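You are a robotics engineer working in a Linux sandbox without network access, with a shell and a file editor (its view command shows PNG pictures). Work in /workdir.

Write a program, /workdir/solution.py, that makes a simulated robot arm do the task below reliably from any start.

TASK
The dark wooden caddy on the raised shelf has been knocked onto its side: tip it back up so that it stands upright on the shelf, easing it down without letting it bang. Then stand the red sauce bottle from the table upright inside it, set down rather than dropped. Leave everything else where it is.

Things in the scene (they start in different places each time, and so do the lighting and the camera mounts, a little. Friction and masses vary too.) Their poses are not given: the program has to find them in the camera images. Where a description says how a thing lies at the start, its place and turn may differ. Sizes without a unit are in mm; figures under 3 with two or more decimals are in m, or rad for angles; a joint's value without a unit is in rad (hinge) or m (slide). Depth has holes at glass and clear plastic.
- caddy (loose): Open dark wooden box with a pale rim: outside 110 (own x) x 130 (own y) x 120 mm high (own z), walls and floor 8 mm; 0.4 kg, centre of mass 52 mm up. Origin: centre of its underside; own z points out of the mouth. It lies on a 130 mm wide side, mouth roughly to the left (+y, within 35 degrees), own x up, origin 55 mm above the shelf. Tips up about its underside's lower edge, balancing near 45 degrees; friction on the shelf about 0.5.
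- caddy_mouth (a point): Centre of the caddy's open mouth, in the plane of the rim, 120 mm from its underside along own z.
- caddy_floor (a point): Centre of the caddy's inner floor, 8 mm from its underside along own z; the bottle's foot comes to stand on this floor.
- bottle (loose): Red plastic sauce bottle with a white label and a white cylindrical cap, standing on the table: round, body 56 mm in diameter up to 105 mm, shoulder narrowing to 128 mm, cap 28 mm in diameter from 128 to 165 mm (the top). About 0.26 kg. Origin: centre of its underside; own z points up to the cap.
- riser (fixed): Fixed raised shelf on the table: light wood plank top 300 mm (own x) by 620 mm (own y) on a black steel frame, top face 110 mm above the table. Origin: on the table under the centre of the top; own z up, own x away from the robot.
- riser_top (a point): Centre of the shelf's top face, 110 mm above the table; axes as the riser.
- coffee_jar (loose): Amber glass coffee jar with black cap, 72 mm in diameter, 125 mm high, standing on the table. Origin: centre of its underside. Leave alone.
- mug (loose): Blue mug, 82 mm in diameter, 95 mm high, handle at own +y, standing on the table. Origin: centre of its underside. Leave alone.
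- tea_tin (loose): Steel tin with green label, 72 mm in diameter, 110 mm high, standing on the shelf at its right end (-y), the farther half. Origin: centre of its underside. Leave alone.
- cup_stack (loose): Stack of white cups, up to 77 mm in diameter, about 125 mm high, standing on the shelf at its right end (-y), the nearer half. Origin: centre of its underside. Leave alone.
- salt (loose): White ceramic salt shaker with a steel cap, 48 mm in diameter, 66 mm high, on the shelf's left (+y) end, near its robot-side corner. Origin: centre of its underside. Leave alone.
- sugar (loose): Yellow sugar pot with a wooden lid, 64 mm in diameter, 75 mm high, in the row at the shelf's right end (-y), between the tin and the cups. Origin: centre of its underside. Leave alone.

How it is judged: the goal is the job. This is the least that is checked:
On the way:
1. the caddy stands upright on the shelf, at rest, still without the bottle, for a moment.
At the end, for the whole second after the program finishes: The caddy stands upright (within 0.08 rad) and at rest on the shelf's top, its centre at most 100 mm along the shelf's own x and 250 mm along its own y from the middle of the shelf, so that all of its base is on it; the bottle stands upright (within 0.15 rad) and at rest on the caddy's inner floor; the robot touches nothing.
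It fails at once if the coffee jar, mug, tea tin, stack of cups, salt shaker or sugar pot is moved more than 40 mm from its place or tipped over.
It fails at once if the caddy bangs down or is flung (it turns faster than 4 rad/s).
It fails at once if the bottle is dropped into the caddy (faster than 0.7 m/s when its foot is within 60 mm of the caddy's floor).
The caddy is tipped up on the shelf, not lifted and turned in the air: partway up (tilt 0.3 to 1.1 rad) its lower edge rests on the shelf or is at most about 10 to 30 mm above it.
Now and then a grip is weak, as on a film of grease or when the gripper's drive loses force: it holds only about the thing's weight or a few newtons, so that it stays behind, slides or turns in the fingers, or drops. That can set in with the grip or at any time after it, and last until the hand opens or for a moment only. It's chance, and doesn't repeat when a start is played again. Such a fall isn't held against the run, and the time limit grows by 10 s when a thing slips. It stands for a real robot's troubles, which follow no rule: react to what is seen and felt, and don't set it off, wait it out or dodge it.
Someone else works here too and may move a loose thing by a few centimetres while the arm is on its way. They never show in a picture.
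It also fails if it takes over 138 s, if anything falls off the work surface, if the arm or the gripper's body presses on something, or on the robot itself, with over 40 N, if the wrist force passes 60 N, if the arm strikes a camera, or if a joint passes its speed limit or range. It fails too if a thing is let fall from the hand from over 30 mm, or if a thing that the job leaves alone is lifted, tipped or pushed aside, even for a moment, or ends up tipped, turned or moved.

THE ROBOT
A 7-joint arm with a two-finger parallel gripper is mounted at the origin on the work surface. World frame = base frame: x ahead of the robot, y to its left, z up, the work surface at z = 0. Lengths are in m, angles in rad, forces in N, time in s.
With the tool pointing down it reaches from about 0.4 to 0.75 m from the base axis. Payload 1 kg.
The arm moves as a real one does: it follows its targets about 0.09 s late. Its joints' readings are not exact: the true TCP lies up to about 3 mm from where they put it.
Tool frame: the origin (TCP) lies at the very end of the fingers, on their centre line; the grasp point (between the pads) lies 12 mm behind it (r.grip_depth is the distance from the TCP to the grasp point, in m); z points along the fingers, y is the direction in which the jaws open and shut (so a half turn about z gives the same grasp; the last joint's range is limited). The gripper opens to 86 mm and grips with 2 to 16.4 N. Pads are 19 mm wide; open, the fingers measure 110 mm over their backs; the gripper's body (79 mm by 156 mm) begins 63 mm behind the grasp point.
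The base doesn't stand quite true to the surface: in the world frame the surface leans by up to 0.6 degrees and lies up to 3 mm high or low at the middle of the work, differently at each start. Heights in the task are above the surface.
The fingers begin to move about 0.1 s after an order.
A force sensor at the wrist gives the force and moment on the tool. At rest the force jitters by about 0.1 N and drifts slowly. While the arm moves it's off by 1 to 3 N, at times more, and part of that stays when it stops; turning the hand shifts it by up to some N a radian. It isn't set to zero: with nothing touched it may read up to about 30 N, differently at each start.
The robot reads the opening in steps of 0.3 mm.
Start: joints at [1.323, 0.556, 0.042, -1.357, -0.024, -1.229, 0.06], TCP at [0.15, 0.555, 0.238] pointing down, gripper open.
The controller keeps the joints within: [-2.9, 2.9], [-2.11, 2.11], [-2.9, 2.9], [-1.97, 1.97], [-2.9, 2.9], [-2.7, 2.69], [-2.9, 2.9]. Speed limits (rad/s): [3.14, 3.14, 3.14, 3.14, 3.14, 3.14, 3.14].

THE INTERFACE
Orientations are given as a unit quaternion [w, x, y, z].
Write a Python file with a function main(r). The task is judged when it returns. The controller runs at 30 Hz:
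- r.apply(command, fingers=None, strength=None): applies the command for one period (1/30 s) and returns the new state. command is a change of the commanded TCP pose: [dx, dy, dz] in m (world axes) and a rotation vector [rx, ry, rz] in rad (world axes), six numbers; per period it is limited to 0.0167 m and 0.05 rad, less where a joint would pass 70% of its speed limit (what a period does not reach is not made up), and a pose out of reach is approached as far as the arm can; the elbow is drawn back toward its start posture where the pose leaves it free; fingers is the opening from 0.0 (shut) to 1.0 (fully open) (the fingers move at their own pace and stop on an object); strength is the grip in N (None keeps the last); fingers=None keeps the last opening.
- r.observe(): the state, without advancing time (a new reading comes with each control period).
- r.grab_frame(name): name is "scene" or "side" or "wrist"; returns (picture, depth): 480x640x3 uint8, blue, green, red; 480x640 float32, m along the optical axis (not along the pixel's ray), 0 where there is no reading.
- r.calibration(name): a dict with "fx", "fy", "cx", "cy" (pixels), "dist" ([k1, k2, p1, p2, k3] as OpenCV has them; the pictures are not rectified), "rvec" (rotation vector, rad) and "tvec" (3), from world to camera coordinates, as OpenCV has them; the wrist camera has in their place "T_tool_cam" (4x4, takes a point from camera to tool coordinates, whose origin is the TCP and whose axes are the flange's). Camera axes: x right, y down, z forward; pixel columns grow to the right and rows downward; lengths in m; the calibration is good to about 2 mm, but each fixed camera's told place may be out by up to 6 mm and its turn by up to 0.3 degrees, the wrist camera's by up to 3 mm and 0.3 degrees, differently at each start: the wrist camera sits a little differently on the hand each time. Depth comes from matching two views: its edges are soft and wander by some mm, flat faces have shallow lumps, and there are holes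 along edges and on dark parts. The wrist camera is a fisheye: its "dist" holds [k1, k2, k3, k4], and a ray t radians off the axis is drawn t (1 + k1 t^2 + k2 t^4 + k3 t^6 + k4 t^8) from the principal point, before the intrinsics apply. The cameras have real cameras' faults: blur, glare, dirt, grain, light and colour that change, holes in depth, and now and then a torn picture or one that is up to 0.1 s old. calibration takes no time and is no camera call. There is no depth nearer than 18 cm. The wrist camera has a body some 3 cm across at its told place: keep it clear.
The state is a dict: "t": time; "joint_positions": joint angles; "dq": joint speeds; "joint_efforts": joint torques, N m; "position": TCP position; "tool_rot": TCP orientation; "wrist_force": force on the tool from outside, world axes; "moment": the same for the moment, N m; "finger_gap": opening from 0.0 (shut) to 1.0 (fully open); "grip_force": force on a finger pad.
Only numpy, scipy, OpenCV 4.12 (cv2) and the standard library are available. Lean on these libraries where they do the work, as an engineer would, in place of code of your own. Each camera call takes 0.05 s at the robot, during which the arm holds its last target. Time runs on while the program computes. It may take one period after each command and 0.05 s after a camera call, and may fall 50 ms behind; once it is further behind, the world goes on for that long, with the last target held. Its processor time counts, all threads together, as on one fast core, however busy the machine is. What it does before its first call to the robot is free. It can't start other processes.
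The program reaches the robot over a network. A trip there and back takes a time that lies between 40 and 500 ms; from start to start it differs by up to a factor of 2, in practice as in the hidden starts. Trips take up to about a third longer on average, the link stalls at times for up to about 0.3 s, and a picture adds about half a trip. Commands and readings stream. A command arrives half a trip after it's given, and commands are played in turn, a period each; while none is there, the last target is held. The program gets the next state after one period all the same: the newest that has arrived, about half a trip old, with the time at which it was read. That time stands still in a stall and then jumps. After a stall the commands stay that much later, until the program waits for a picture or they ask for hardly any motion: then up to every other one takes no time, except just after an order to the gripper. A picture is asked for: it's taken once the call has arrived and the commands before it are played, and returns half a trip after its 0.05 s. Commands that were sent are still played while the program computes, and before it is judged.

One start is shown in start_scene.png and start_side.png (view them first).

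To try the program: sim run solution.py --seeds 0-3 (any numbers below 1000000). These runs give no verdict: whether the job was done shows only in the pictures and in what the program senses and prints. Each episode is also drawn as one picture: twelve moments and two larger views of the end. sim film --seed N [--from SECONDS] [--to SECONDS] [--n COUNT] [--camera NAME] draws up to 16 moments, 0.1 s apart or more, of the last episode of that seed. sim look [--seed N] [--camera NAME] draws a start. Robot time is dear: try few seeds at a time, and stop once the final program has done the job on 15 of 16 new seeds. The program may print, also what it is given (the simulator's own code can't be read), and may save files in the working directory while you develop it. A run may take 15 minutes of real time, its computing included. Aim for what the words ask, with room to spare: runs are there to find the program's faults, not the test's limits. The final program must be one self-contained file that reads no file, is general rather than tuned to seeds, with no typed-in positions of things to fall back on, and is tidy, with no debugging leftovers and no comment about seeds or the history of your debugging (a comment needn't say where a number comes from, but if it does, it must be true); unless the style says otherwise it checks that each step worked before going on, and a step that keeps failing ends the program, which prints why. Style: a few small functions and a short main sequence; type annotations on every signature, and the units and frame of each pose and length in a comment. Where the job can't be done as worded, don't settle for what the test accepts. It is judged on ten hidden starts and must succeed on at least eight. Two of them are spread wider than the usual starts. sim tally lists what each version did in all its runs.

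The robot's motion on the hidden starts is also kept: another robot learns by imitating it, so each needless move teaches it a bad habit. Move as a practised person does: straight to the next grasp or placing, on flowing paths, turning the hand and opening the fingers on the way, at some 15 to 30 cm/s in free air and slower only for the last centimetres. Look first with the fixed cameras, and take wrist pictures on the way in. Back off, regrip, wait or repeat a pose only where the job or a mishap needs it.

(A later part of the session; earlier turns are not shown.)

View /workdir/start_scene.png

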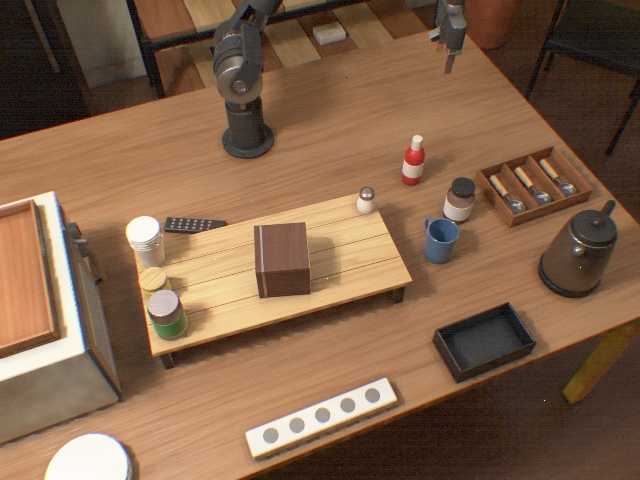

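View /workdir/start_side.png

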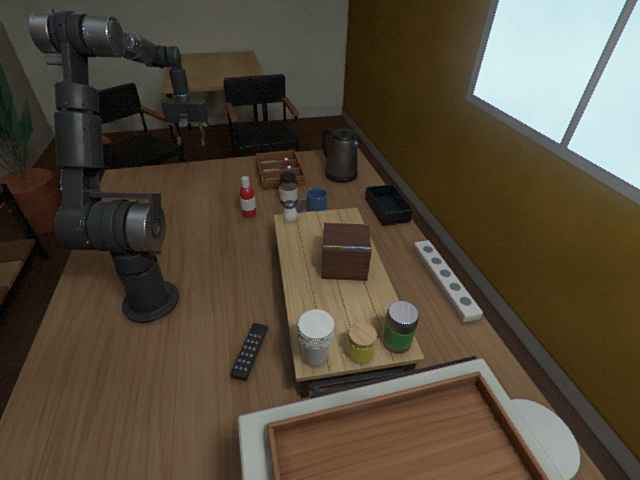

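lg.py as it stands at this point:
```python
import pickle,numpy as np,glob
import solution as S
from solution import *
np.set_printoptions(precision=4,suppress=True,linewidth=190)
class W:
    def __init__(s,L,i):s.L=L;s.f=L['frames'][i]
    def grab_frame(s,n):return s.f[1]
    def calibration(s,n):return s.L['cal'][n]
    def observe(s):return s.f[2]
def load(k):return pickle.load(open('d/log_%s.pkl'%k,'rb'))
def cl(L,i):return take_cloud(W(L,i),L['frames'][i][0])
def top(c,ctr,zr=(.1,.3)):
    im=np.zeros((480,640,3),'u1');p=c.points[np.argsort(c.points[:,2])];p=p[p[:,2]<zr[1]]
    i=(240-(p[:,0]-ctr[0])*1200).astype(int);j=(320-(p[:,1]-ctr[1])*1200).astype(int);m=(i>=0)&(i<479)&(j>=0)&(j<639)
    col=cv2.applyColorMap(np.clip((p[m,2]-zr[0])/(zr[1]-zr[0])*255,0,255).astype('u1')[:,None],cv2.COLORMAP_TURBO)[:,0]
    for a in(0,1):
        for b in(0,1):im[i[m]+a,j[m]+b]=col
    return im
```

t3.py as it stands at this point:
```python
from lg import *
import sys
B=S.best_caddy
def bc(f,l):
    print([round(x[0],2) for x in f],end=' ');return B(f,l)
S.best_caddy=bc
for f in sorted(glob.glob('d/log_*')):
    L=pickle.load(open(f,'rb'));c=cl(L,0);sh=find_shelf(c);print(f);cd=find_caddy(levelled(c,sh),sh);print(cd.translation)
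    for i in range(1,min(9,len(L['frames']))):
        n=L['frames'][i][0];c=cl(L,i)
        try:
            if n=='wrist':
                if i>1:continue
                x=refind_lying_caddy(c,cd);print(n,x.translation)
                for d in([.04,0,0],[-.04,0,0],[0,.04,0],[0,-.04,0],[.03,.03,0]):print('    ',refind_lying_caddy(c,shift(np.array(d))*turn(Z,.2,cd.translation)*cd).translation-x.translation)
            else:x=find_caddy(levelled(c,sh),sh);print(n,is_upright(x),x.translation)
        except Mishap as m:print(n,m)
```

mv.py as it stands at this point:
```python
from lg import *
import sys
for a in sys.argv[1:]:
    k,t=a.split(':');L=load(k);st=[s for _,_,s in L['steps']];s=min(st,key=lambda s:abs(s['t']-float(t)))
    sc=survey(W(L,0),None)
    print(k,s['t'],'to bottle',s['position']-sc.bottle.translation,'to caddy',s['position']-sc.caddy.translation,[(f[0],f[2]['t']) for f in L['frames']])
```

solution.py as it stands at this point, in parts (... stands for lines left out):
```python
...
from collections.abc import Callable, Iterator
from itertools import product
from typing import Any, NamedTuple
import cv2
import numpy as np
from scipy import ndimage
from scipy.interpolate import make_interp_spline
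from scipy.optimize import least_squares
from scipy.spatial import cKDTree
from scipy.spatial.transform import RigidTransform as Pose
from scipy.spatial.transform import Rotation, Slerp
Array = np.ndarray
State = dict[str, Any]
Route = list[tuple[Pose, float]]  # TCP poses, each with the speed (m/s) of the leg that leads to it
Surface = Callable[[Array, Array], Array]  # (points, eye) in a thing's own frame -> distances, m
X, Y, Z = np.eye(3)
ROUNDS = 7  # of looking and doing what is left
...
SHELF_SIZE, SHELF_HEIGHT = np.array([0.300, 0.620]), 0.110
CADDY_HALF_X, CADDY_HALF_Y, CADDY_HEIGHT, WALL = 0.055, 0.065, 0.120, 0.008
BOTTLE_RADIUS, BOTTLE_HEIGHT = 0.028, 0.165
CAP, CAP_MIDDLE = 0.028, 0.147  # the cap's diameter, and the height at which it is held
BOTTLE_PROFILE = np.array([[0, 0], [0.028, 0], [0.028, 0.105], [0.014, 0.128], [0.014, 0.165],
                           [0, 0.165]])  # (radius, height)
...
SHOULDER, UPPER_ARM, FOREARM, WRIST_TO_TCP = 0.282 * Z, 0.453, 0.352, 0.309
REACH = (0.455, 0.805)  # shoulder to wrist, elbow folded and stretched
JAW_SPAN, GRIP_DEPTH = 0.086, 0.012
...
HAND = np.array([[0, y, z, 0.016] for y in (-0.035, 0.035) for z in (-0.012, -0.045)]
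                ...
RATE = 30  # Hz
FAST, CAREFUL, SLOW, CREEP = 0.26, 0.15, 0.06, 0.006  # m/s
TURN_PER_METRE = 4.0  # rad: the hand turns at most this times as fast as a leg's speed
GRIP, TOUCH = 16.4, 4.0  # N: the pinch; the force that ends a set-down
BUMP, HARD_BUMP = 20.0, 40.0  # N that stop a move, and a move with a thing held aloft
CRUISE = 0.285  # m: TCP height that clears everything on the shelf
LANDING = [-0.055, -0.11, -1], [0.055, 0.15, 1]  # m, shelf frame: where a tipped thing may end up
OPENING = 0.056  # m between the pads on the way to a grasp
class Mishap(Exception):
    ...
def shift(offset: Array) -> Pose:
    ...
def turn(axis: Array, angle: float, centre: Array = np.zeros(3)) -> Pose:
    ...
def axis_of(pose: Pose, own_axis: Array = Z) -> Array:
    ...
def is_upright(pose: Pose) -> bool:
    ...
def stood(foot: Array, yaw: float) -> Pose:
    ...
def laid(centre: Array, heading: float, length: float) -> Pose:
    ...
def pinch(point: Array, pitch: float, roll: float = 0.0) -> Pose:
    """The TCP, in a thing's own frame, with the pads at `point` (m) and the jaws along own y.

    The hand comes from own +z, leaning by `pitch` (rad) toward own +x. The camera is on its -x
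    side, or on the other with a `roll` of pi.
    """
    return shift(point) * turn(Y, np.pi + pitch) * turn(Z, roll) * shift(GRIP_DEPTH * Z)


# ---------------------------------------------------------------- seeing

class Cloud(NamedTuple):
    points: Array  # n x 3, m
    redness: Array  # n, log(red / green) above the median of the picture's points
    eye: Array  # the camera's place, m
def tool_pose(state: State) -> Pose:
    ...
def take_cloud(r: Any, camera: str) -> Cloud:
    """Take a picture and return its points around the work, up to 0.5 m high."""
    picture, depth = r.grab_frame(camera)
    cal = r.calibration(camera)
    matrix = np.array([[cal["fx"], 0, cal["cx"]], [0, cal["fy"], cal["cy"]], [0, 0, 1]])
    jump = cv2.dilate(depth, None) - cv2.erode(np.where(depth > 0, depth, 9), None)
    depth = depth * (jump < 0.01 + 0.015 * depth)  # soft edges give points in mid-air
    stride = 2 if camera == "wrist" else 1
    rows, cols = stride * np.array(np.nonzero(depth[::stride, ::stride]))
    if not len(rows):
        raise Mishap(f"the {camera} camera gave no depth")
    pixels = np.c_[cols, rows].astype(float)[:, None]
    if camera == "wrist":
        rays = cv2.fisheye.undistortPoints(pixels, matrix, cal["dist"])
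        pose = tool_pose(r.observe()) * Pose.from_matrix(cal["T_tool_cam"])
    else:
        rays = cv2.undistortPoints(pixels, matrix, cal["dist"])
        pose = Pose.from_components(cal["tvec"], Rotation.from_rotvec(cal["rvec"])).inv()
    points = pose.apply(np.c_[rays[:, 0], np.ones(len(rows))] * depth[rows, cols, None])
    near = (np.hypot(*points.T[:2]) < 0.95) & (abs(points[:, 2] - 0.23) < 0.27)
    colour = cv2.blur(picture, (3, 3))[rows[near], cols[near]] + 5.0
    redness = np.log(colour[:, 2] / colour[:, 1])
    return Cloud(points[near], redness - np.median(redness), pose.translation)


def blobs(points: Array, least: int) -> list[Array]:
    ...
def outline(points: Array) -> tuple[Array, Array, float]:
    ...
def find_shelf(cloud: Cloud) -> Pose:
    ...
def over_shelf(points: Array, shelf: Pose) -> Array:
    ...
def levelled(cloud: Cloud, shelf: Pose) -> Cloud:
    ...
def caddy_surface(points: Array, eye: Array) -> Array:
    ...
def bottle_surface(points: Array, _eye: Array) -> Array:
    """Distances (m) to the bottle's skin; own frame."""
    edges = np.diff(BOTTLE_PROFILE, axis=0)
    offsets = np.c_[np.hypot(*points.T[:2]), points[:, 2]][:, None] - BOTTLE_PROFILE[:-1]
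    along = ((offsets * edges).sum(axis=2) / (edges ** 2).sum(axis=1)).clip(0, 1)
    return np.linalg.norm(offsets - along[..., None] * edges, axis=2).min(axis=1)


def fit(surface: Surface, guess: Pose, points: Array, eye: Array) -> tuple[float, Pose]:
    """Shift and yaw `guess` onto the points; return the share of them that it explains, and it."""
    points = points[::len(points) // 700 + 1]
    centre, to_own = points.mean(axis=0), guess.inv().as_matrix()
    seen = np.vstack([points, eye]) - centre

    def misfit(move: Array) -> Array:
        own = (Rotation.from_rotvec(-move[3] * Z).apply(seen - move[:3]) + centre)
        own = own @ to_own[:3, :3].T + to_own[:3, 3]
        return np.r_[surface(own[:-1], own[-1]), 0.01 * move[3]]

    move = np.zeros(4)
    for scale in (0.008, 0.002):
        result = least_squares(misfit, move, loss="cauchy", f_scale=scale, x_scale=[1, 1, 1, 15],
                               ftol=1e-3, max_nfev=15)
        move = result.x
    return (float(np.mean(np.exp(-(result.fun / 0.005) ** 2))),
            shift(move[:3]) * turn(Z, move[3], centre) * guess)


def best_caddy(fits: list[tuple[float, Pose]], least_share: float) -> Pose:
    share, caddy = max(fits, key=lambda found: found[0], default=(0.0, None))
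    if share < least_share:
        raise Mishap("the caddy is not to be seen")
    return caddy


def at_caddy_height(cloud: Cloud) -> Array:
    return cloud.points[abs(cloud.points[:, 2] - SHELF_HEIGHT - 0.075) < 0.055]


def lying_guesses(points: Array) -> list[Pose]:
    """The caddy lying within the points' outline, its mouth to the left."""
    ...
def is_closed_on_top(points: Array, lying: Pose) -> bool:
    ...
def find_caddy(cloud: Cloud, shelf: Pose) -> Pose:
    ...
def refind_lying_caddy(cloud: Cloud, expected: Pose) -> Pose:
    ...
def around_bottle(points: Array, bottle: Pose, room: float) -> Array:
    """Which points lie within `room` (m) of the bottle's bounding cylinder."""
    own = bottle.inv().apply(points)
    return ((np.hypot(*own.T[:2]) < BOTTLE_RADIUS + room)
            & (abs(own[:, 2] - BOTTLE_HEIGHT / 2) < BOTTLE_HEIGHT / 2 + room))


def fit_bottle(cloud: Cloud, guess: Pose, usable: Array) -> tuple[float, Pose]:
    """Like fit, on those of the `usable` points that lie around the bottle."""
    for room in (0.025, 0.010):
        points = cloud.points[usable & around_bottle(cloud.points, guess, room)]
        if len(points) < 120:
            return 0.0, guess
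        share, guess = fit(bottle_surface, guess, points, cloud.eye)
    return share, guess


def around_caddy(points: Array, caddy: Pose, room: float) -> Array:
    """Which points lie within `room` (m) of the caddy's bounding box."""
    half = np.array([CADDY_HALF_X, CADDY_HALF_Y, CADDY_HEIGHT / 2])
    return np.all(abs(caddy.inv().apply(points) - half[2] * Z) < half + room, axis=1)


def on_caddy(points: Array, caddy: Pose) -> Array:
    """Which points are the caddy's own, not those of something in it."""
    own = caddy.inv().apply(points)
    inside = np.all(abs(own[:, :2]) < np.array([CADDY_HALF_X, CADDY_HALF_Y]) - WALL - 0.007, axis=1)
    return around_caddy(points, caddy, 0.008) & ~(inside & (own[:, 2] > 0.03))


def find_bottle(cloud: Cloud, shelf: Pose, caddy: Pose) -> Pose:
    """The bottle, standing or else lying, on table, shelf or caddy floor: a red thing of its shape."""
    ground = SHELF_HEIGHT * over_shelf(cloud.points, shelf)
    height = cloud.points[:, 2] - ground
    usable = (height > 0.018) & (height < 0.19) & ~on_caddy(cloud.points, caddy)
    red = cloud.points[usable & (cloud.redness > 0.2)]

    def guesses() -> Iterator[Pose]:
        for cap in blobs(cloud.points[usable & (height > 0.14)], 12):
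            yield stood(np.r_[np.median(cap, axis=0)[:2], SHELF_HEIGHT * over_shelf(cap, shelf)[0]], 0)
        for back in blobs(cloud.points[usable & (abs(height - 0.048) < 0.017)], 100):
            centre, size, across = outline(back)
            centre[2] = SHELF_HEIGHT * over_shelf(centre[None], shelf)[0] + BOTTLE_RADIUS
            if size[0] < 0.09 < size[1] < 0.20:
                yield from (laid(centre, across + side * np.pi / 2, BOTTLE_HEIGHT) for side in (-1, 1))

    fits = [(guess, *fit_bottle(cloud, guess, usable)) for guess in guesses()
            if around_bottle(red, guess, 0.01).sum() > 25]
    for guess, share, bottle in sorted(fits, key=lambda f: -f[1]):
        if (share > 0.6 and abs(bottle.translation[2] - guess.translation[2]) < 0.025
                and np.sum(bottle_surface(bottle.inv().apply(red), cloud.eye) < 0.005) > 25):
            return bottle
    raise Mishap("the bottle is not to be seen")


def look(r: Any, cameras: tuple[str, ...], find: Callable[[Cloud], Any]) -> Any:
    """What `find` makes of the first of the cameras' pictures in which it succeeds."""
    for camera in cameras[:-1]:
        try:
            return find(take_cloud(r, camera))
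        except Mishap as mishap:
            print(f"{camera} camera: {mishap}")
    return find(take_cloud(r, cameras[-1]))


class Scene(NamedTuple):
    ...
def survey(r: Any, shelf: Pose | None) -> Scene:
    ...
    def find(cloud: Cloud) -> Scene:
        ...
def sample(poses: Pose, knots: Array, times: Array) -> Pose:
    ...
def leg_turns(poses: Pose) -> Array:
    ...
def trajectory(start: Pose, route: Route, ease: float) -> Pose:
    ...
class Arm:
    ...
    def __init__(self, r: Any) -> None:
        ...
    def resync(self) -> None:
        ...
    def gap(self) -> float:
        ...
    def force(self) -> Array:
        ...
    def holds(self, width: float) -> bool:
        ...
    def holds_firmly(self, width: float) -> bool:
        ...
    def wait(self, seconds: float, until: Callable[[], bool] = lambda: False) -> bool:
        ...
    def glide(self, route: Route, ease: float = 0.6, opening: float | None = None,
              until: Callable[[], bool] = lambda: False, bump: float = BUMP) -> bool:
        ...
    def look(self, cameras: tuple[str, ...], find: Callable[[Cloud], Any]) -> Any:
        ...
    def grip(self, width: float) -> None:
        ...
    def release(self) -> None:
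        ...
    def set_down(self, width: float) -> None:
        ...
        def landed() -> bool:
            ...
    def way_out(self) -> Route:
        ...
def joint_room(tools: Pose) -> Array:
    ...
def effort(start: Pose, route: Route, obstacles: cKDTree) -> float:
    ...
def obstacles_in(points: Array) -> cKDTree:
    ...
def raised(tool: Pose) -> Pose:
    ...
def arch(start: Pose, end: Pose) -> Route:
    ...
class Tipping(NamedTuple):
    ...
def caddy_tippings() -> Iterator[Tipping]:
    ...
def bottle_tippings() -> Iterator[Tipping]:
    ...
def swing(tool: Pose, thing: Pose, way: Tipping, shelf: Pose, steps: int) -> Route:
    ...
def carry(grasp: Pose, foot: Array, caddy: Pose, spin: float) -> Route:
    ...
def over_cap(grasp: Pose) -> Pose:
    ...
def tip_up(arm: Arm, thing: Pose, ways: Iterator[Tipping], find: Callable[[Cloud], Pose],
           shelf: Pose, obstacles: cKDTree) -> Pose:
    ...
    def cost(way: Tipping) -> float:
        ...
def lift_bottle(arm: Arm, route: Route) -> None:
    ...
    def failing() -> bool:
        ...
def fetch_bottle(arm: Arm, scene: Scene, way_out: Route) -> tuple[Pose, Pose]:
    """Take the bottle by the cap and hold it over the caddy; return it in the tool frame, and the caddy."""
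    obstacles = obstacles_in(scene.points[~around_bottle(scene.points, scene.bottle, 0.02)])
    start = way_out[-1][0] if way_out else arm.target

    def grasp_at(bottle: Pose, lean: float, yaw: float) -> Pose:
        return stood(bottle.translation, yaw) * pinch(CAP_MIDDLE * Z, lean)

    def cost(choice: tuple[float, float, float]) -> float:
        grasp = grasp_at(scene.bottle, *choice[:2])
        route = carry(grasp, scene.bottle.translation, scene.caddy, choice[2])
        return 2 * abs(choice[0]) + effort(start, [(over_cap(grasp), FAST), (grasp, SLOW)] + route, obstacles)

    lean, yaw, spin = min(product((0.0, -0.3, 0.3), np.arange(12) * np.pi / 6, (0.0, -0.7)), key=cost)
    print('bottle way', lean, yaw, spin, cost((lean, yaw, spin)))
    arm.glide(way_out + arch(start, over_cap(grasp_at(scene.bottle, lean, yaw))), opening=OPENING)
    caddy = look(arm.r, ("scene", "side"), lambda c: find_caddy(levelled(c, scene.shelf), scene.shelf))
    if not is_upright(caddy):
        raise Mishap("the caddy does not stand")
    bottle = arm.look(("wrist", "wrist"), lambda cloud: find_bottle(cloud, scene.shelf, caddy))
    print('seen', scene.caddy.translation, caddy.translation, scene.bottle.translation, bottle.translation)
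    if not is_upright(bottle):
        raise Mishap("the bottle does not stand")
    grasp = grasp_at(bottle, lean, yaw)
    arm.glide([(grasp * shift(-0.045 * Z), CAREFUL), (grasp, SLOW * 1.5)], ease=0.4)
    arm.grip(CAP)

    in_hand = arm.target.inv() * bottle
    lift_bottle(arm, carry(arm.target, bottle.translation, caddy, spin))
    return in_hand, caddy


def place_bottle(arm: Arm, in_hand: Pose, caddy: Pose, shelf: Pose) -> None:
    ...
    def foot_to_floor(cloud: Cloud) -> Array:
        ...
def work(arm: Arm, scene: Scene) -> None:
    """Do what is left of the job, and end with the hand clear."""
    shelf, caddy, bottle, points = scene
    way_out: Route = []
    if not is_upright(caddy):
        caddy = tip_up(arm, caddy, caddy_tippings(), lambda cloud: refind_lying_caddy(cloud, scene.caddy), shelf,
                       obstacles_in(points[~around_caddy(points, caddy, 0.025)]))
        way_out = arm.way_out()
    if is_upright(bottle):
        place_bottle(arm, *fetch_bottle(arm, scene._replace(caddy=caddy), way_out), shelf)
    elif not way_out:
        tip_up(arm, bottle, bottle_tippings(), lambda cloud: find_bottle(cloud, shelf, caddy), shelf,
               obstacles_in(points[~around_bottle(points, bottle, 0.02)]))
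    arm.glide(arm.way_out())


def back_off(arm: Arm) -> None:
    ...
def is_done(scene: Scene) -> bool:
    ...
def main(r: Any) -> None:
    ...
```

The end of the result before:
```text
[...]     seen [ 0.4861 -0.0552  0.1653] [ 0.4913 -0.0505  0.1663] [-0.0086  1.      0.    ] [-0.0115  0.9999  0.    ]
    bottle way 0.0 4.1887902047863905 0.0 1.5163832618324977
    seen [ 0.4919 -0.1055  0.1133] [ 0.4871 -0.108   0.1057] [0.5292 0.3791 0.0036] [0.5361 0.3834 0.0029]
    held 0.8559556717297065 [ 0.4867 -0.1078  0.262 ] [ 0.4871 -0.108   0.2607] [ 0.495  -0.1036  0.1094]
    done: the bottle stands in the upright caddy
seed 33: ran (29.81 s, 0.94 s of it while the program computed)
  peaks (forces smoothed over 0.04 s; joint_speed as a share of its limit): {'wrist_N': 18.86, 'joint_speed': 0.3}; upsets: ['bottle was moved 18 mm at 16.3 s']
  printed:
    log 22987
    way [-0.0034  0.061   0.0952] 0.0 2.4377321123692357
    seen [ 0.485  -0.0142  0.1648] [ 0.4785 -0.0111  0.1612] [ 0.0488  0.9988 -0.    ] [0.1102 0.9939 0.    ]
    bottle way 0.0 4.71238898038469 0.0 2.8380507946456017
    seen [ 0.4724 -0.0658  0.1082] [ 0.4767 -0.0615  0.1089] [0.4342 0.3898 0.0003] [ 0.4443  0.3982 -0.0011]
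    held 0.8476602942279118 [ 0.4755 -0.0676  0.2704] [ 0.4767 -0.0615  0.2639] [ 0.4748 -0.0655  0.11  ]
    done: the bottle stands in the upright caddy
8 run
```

```bash
cd /workdir; cat > t3.py <<'E'
from lg import *
F=S.fit
def fit(*a):
    x=F(*a);print('  ',a[1].translation,is_upright(a[1]),len(a[2]),round(x[0],2),x[1].translation);return x
rows=[]
for k,i in((22210,3),(24304,3)):
    L=load(k);S.fit=F;sc=survey(W(L,2),find_shelf(cl(L,0))) if 0 else survey(W(L,0),None);c=cl(L,i);print(k,L['frames'][i][0],L['frames'][i][2]['position'],sc.bottle.translation);S.fit=fit
    try:find_bottle(c,sc.shelf,sc.caddy)
    except Mishap:pass
    print(np.percentile(c.redness[around_bottle(c.points,sc.bottle,.01)],[50,75,90,99]))
    d=L['frames'][i][1][1];dc=cv2.applyColorMap(np.clip((d-.15)/(.3)*255,0,255).astype('u1'),cv2.COLORMAP_TURBO);dc[d==0]=0
    rows.append(np.hstack([L['frames'][i][1][0],dc,top(c,sc.bottle.translation,(0,.2))]))
cv2.imwrite('v.png',np.vstack(rows))
E
python3 t3.py;python3 mv.py 22655:15.6 22217:16.3 22987:16.3
```

View /workdir/v.png

```text
22210 wrist [0.3989 0.334  0.2227] [0.3988 0.3337 0.0078]
[-0.0491  0.0834  0.14    0.1849]
24304 wrist [0.5084 0.377  0.2154] [0.5092 0.3767 0.0005]
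[-0.0975 -0.0703 -0.0474  0.0225]
22655 15.55 to bottle [-0.0252 -0.0886  0.2672] to caddy [0.0026 0.3192 0.1064] [('scene', 0.4167), ('wrist', 4.9083), ('scene', 16.375), ('wrist', 17.2167), ('side', 23.7083), ('scene', 28.825)]
22217 16.15 to bottle [ 0.0085 -0.0589  0.2487] to caddy [-0.0389  0.3798  0.0856] [('scene', 0.4417), ('wrist', 4.8583), ('scene', 16.8833), ('wrist', 17.7), ('side', 24.15), ('scene', 29.0583)]
22987 16.3583 to bottle [-0.0003  0.0001  0.2151] to caddy [-0.0511  0.4041  0.0506] [('scene', 0.4333), ('wrist', 4.35), ('scene', 16.2417), ('wrist', 17.05), ('side', 23.3083), ('scene', 28.1417)]
```

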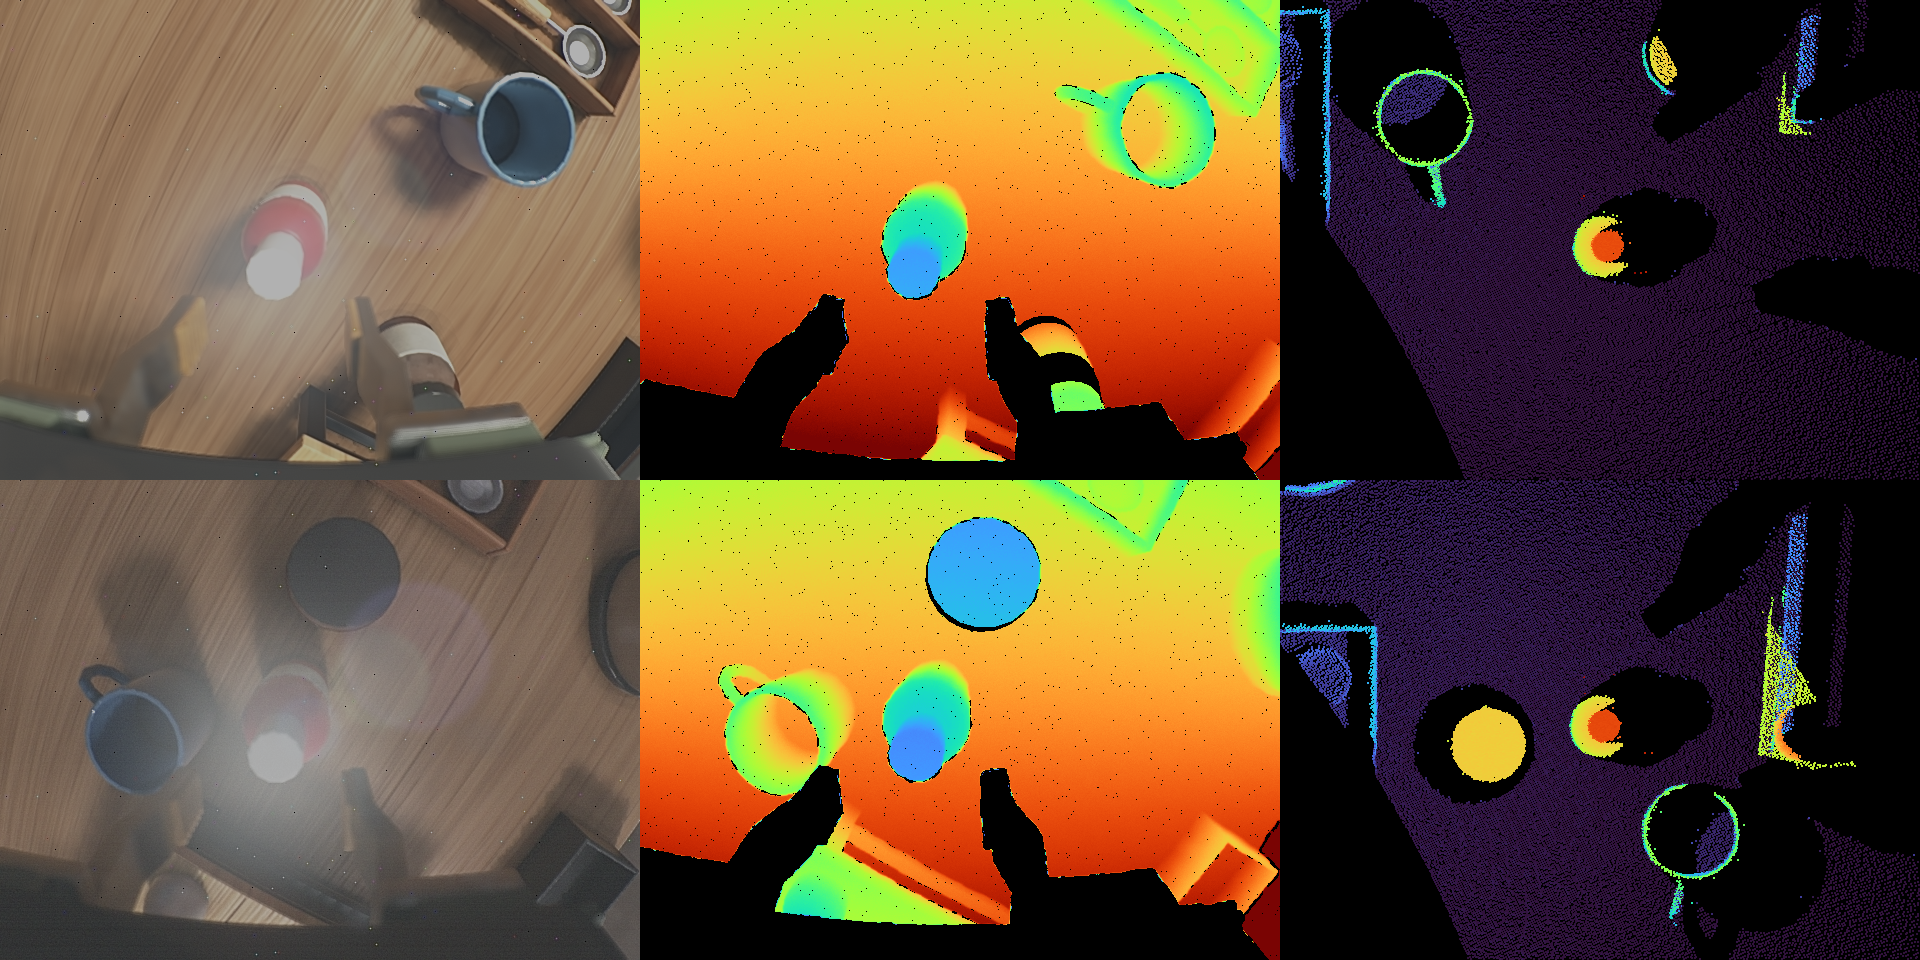

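```bash
cd /workdir; python3 - <<'E'
s=open('solution.py').read()
def rep(a,b):
    global s
    assert s.count(a)==1,a
    s=s.replace(a,b)
a=s.index('def find_bottle');b=s.index('def look(r')
s=s[:a]+'''def find_bottle(cloud: Cloud, shelf: Pose, caddy: Pose, least_share: float = 0.68) -> Pose:
    """The bottle, standing or else lying, on table, shelf or caddy floor.

    It is told by its shape, as glare can wash its colour out.
    """
    height = cloud.points[:, 2] - SHELF_HEIGHT * over_shelf(cloud.points, shelf)
    usable = (height > 0.018) & (height < 0.19) & ~on_caddy(cloud.points, caddy)

    def footprints(low: float, high: float, least: int) -> Iterator[tuple[Array, Array, float]]:
        for blob in blobs(cloud.points[usable & (low < height) & (height < high)], least):
            centre, size, heading = outline(blob)
            yield centre + SHELF_HEIGHT * over_shelf(centre[None], shelf) * Z, size, heading

    standing = [stood(centre, 0) for centre, size, _ in footprints(0.14, 0.18, 12) if size[1] < 0.08]
    lying = [laid(centre + BOTTLE_RADIUS * Z, across + side * np.pi / 2, BOTTLE_HEIGHT)
             for centre, size, across in footprints(0.031, 0.065, 100) for side in (-1, 1)
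             if size[0] < 0.09 < size[1] < 0.20]
    for guesses in (standing, lying):
        share, bottle = best([fit_bottle(cloud, guess, usable) for guess in guesses])
        if share > least_share:
            return bottle
    raise Mishap("the bottle is not to be seen")


'''+s[b:]
a=s.index('def fit_bottle');b=s.index('def around_caddy')
s=s[:a]+'''def fit_bottle(cloud: Cloud, guess: Pose, usable: Array) -> Fit:
    """Like fit, on the `usable` points around the bottle; no share if it is not seen as a whole."""
    bottle = guess
    for room in (0.018, 0.010):
        points = cloud.points[usable & around_bottle(cloud.points, bottle, room)]
        if len(points) < 120:
            return 0.0, guess
        share, bottle = fit(bottle_surface, bottle, points, cloud.eye)
    own = bottle.inv().apply(points)
    parts = np.histogram(own[bottle_surface(own, cloud.eye) < 0.004, 2], [0, 0.105, 0.128, 0.170])[0]
    return share * (parts.min() >= 10 and abs(bottle.translation[2] - guess.translation[2]) < 0.03), bottle


'''+s[b:]
a=s.index('def best_caddy');b=s.index('def at_caddy_height')
s=s[:a]+'''def best(fits: list[Fit]) -> Fit:
    return max(fits, key=lambda found: found[0], default=(0.0, Pose.identity()))


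def best_caddy(fits: list[Fit], least_share: float) -> Pose:
    share, caddy = best(fits)
    if share < least_share:
        raise Mishap("the caddy is not to be seen")
    return caddy


'''+s[b:]
rep('eye: Array) -> tuple[float, Pose]:','eye: Array) -> Fit:')
rep('Surface = ','Fit = tuple[float, Pose]  # the share of the points that a pose explains, and the pose\nSurface = ')
rep('''onto the points; return the share of them that it explains, and it."""''','''onto the points."""''')
rep('''    redness: Array  # n, log(red / green) above the median of the picture's points
''','')
rep('picture, depth = r.grab','_, depth = r.grab')
rep('''    colour = cv2.blur(picture, (3, 3))[rows[near], cols[near]] + 5.0
    redness = np.log(colour[:, 2] / colour[:, 1])
    return Cloud(points[near], redness - np.median(redness), pose.translation)''','''    return Cloud(points[near], pose.translation)''')
rep('lambda cloud: find_bottle(cloud, scene.shelf, caddy))','lambda cloud: find_bottle(cloud, scene.shelf, caddy, 0.8))')
rep('lambda cloud: find_bottle(cloud, shelf, caddy), shelf','lambda cloud: find_bottle(cloud, shelf, caddy, 0.8), shelf')
open('solution.py','w').write(s)
E
cat > t4.py <<'E'
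from lg import *
import time
class R:
    def __init__(s,o):s.o=o
    def grab_frame(s,n):return s.o[n][0]
    def calibration(s,n):return s.o[n+'_c']
B=S.best;rec=[]
def best(f):
    rec.append(round(max([x[0] for x in f],default=0),2));return B(f)
S.best=best
def test(c,sh,cd):
    rec.clear();t=time.process_time()
    try:b=find_bottle(c,sh,cd)
    except Mishap:return 'MISS',list(rec)
    t=time.process_time()-t;a=rec[-1];rec.clear()
    try:find_bottle(c._replace(points=c.points[~around_bottle(c.points,b,.012)]),sh,cd,2)
    except Mishap:pass
    return float(a),[float(x) for x in rec],round(t,2)
for f in sorted(glob.glob('d/cap*')):
    r=R(pickle.load(open(f,'rb')));sh=find_shelf(take_cloud(r,'scene'));o=[]
    for n in('scene','side'):
        c=levelled(take_cloud(r,n),sh);o.append(test(c,sh,find_caddy(c,sh)))
    print(f[-9:-4],o)
for f in sorted(glob.glob('d/log_*')):
    L=pickle.load(open(f,'rb'));sh=find_shelf(cl(L,0));o=[]
    for i in range(min(7,len(L['frames']))):
        n=L['frames'][i][0];c=cl(L,i)
        if n!='wrist':c=levelled(c,sh);cd=find_caddy(c,sh)
        if i>1:o.append((n,test(c,sh,cd)))
    print(f[-9:-4],o)
E
OMP_NUM_THREADS=1 python3 t4.py | sed 's/np.float64//g'
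```

```text
21905 [(0.75, [0.64, 0.53], 0.15), (0.7, [0.44, 0.39], 0.09)]
22210 [(0.74, [0.55, 0.56], 0.18), (0.71, [0.0, 0.54], 0.06)]
22991 [(0.76, [0.68, 0.47], 0.22), (0.74, [0.0, 0.56], 0.05)]
25105 [(0.74, [0.73, 0.52], 0.18), (0.69, [0.0, 0.0], 0.05)]
19238 [(0.78, [0.58, 0.0], 0.19), (0.72, [0.53, 0.54], 0.08)]
19261 [(0.74, [0.64, 0.51], 0.19), (0.74, [0.0, 0.51], 0.06)]
20108 [(0.78, [0.64, 0.53], 0.21), (0.72, [0.0, 0.58], 0.07)]
20584 [(0.77, [0.67, 0.49], 0.18), ('MISS', [(0.68), (0.56)])]
20618 [(0.72, [0.7, 0.0], 0.18), (0.69, [0.0, 0.53], 0.05)]
21067 [(0.74, [0.68, 0.51], 0.19), ('MISS', [(0.68), (0.5)])]
21122 [(0.8, [0.66, 0.58], 0.14), (0.71, [0.0, 0.38], 0.05)]
21841 [(0.73, [0.66, 0.51], 0.18), ('MISS', [(0.67), (0.53)])]
22349 [(0.84, [0.74, 0.0], 0.17), (0.73, [0.0, 0.53], 0.05)]
22510 [(0.81, [0.62, 0.5], 0.15), ('MISS', [(0.67), (0.57)])]
22517 [(0.71, [0.64, 0.45], 0.15), (0.74, [0.0, 0.55], 0.05)]
22655 [(0.78, [0.7, 0.5], 0.19), (0.71, [0.0, 0.65], 0.05)]
22671 [(0.72, [0.64, 0.47], 0.19), ('MISS', [(0.66), (0.58)])]
23428 [(0.77, [0.55, 0.0], 0.15), ('MISS', [(0.65), (0.55)])]
23454 [(0.75, [0.67, 0.0], 0.17), (0.77, [0.0, 0.56], 0.05)]
23717 [(0.74, [0.66, 0.49], 0.2), ('MISS', [(0.66), (0.54)])]
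24111 [(0.78, [0.77, 0.5], 0.23), (0.75, [0.0, 0.54], 0.05)]
24378 [(0.79, [0.67, 0.5], 0.15), (0.68, [0.0, 0.46], 0.05)]
24692 [(0.73, [0.71, 0.53], 0.14), (0.7, [0.0, 0.5], 0.06)]
24885 [(0.73, [0.67, 0.54], 0.18), (0.72, [0.0, 0.5], 0.06)]
25305 [(0.74, [0.6, 0.46], 0.18), ('MISS', [(0.63), (0.49)])]
25468 [(0.76, [0.69, 0.49], 0.18), (0.74, [0.0, 0.54], 0.07)]
26251 [(0.78, [0.61, 0.52], 0.19), (0.72, [0.0, 0.51], 0.05)]
26901 [(0.78, [0.69, 0.49], 0.17), (0.75, [0.0, 0.52], 0.05)]
19988 [('scene', (0.78, [0.74, 0.49], 0.17)), ('wrist', (0.94, [0.0, 0.0], 0.04)), ('side', ('MISS', [(0.5), (0.5)])), ('scene', (0.77, [0.7, 0.53], 0.17))]
21122 [('scene', (0.75, [0.7, 0.56], 0.17)), ('wrist', ('MISS', [(0.0), (0.64)])), ('side', ('MISS', [(0.0), (0.41)])), ('scene', (0.79, [0.64, 0.57], 0.18)), ('wrist', (0.97, [0.0, 0.0], 0.04))]
22210 [('scene', (0.76, [0.54, 0.64], 0.19)), ('wrist', (0.94, [0.0, 0.64], 0.04)), ('wrist', (0.94, [0.0, 0.0], 0.04)), ('scene', (0.74, [0.6, 0.7], 0.15)), ('scene', (0.75, [0.6, 0.49], 0.18))]
22217 [('scene', (0.76, [0.64, 0.48], 0.18)), ('wrist', (0.93, [0.0, 0.0], 0.03)), ('side', ('MISS', [0.0, (0.49)])), ('scene', (0.79, [0.67, 0.49], 0.23))]
22349 [('wrist', (0.72, [0.0, 0.0], 0.09)), ('scene', (0.82, [0.7, 0.44], 0.17)), ('wrist', ('MISS', [(0.0), 0])), ('side', ('MISS', [(0.0), (0.52)])), ('scene', (0.78, [0.7, 0.44], 0.2))]
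22510 [('scene', (0.8, [0.0, 0.0], 0.11)), ('wrist', (0.94, [0.0, 0.6], 0.04)), ('side', ('MISS', [(0.0), (0.51)])), ('scene', (0.79, [0.67, 0.46], 0.18))]
22655 [('scene', (0.78, [0.71, 0.53], 0.18)), ('wrist', (0.94, [0.0, 0.43], 0.04)), ('side', ('MISS', [0.0, (0.64)])), ('scene', (0.83, [0.69, 0.5], 0.23))]
22933 [('scene', (0.79, [0.64, 0.58], 0.2)), ('wrist', (0.93, [0.0, 0.0], 0.04)), ('side', ('MISS', [(0.0), (0.52)])), ('scene', (0.8, [0.6, 0.46], 0.18))]
22987 [('scene', (0.72, [0.64, 0.0], 0.19)), ('wrist', (0.93, [0.0, 0.0], 0.04)), ('side', ('MISS', [(0.49), (0.0)])), ('scene', (0.8, [0.68, 0.0], 0.22))]
22991 [('scene', (0.76, [0.68, 0.47], 0.18)), ('wrist', (0.94, [0.0, 0.0], 0.04)), ('side', ('MISS', [(0.44), (0.54)])), ('scene', (0.82, [0.66, 0.45], 0.2)), ('side', (0.87, [0.0, 0.0], 0.06))]
23645 [('scene', (0.74, [0.61, 0.51], 0.15)), ('wrist', (0.94, [0.0, 0.67], 0.04)), ('side', ('MISS', [0.0, (0.56)])), ('scene', (0.83, [0.7, 0.63], 0.15))]
24304 [('scene', (0.78, [0.52, 0.0], 0.2)), ('wrist', (0.94, [0.0, 0.66], 0.04)), ('wrist', (0.94, [0.0, 0.65], 0.05)), ('scene', (0.82, [0.53, 0.49], 0.19)), ('scene', (0.78, [0.55, 0.47], 0.2))]
26251 [('scene', ('MISS', [(0.59), (0.46)])), ('wrist', (0.94, [0.0, 0.62], 0.04)), ('side', ('MISS', [(0.0), (0.0)])), ('scene', (0.8, [0.62, 0.46], 0.18))]
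```

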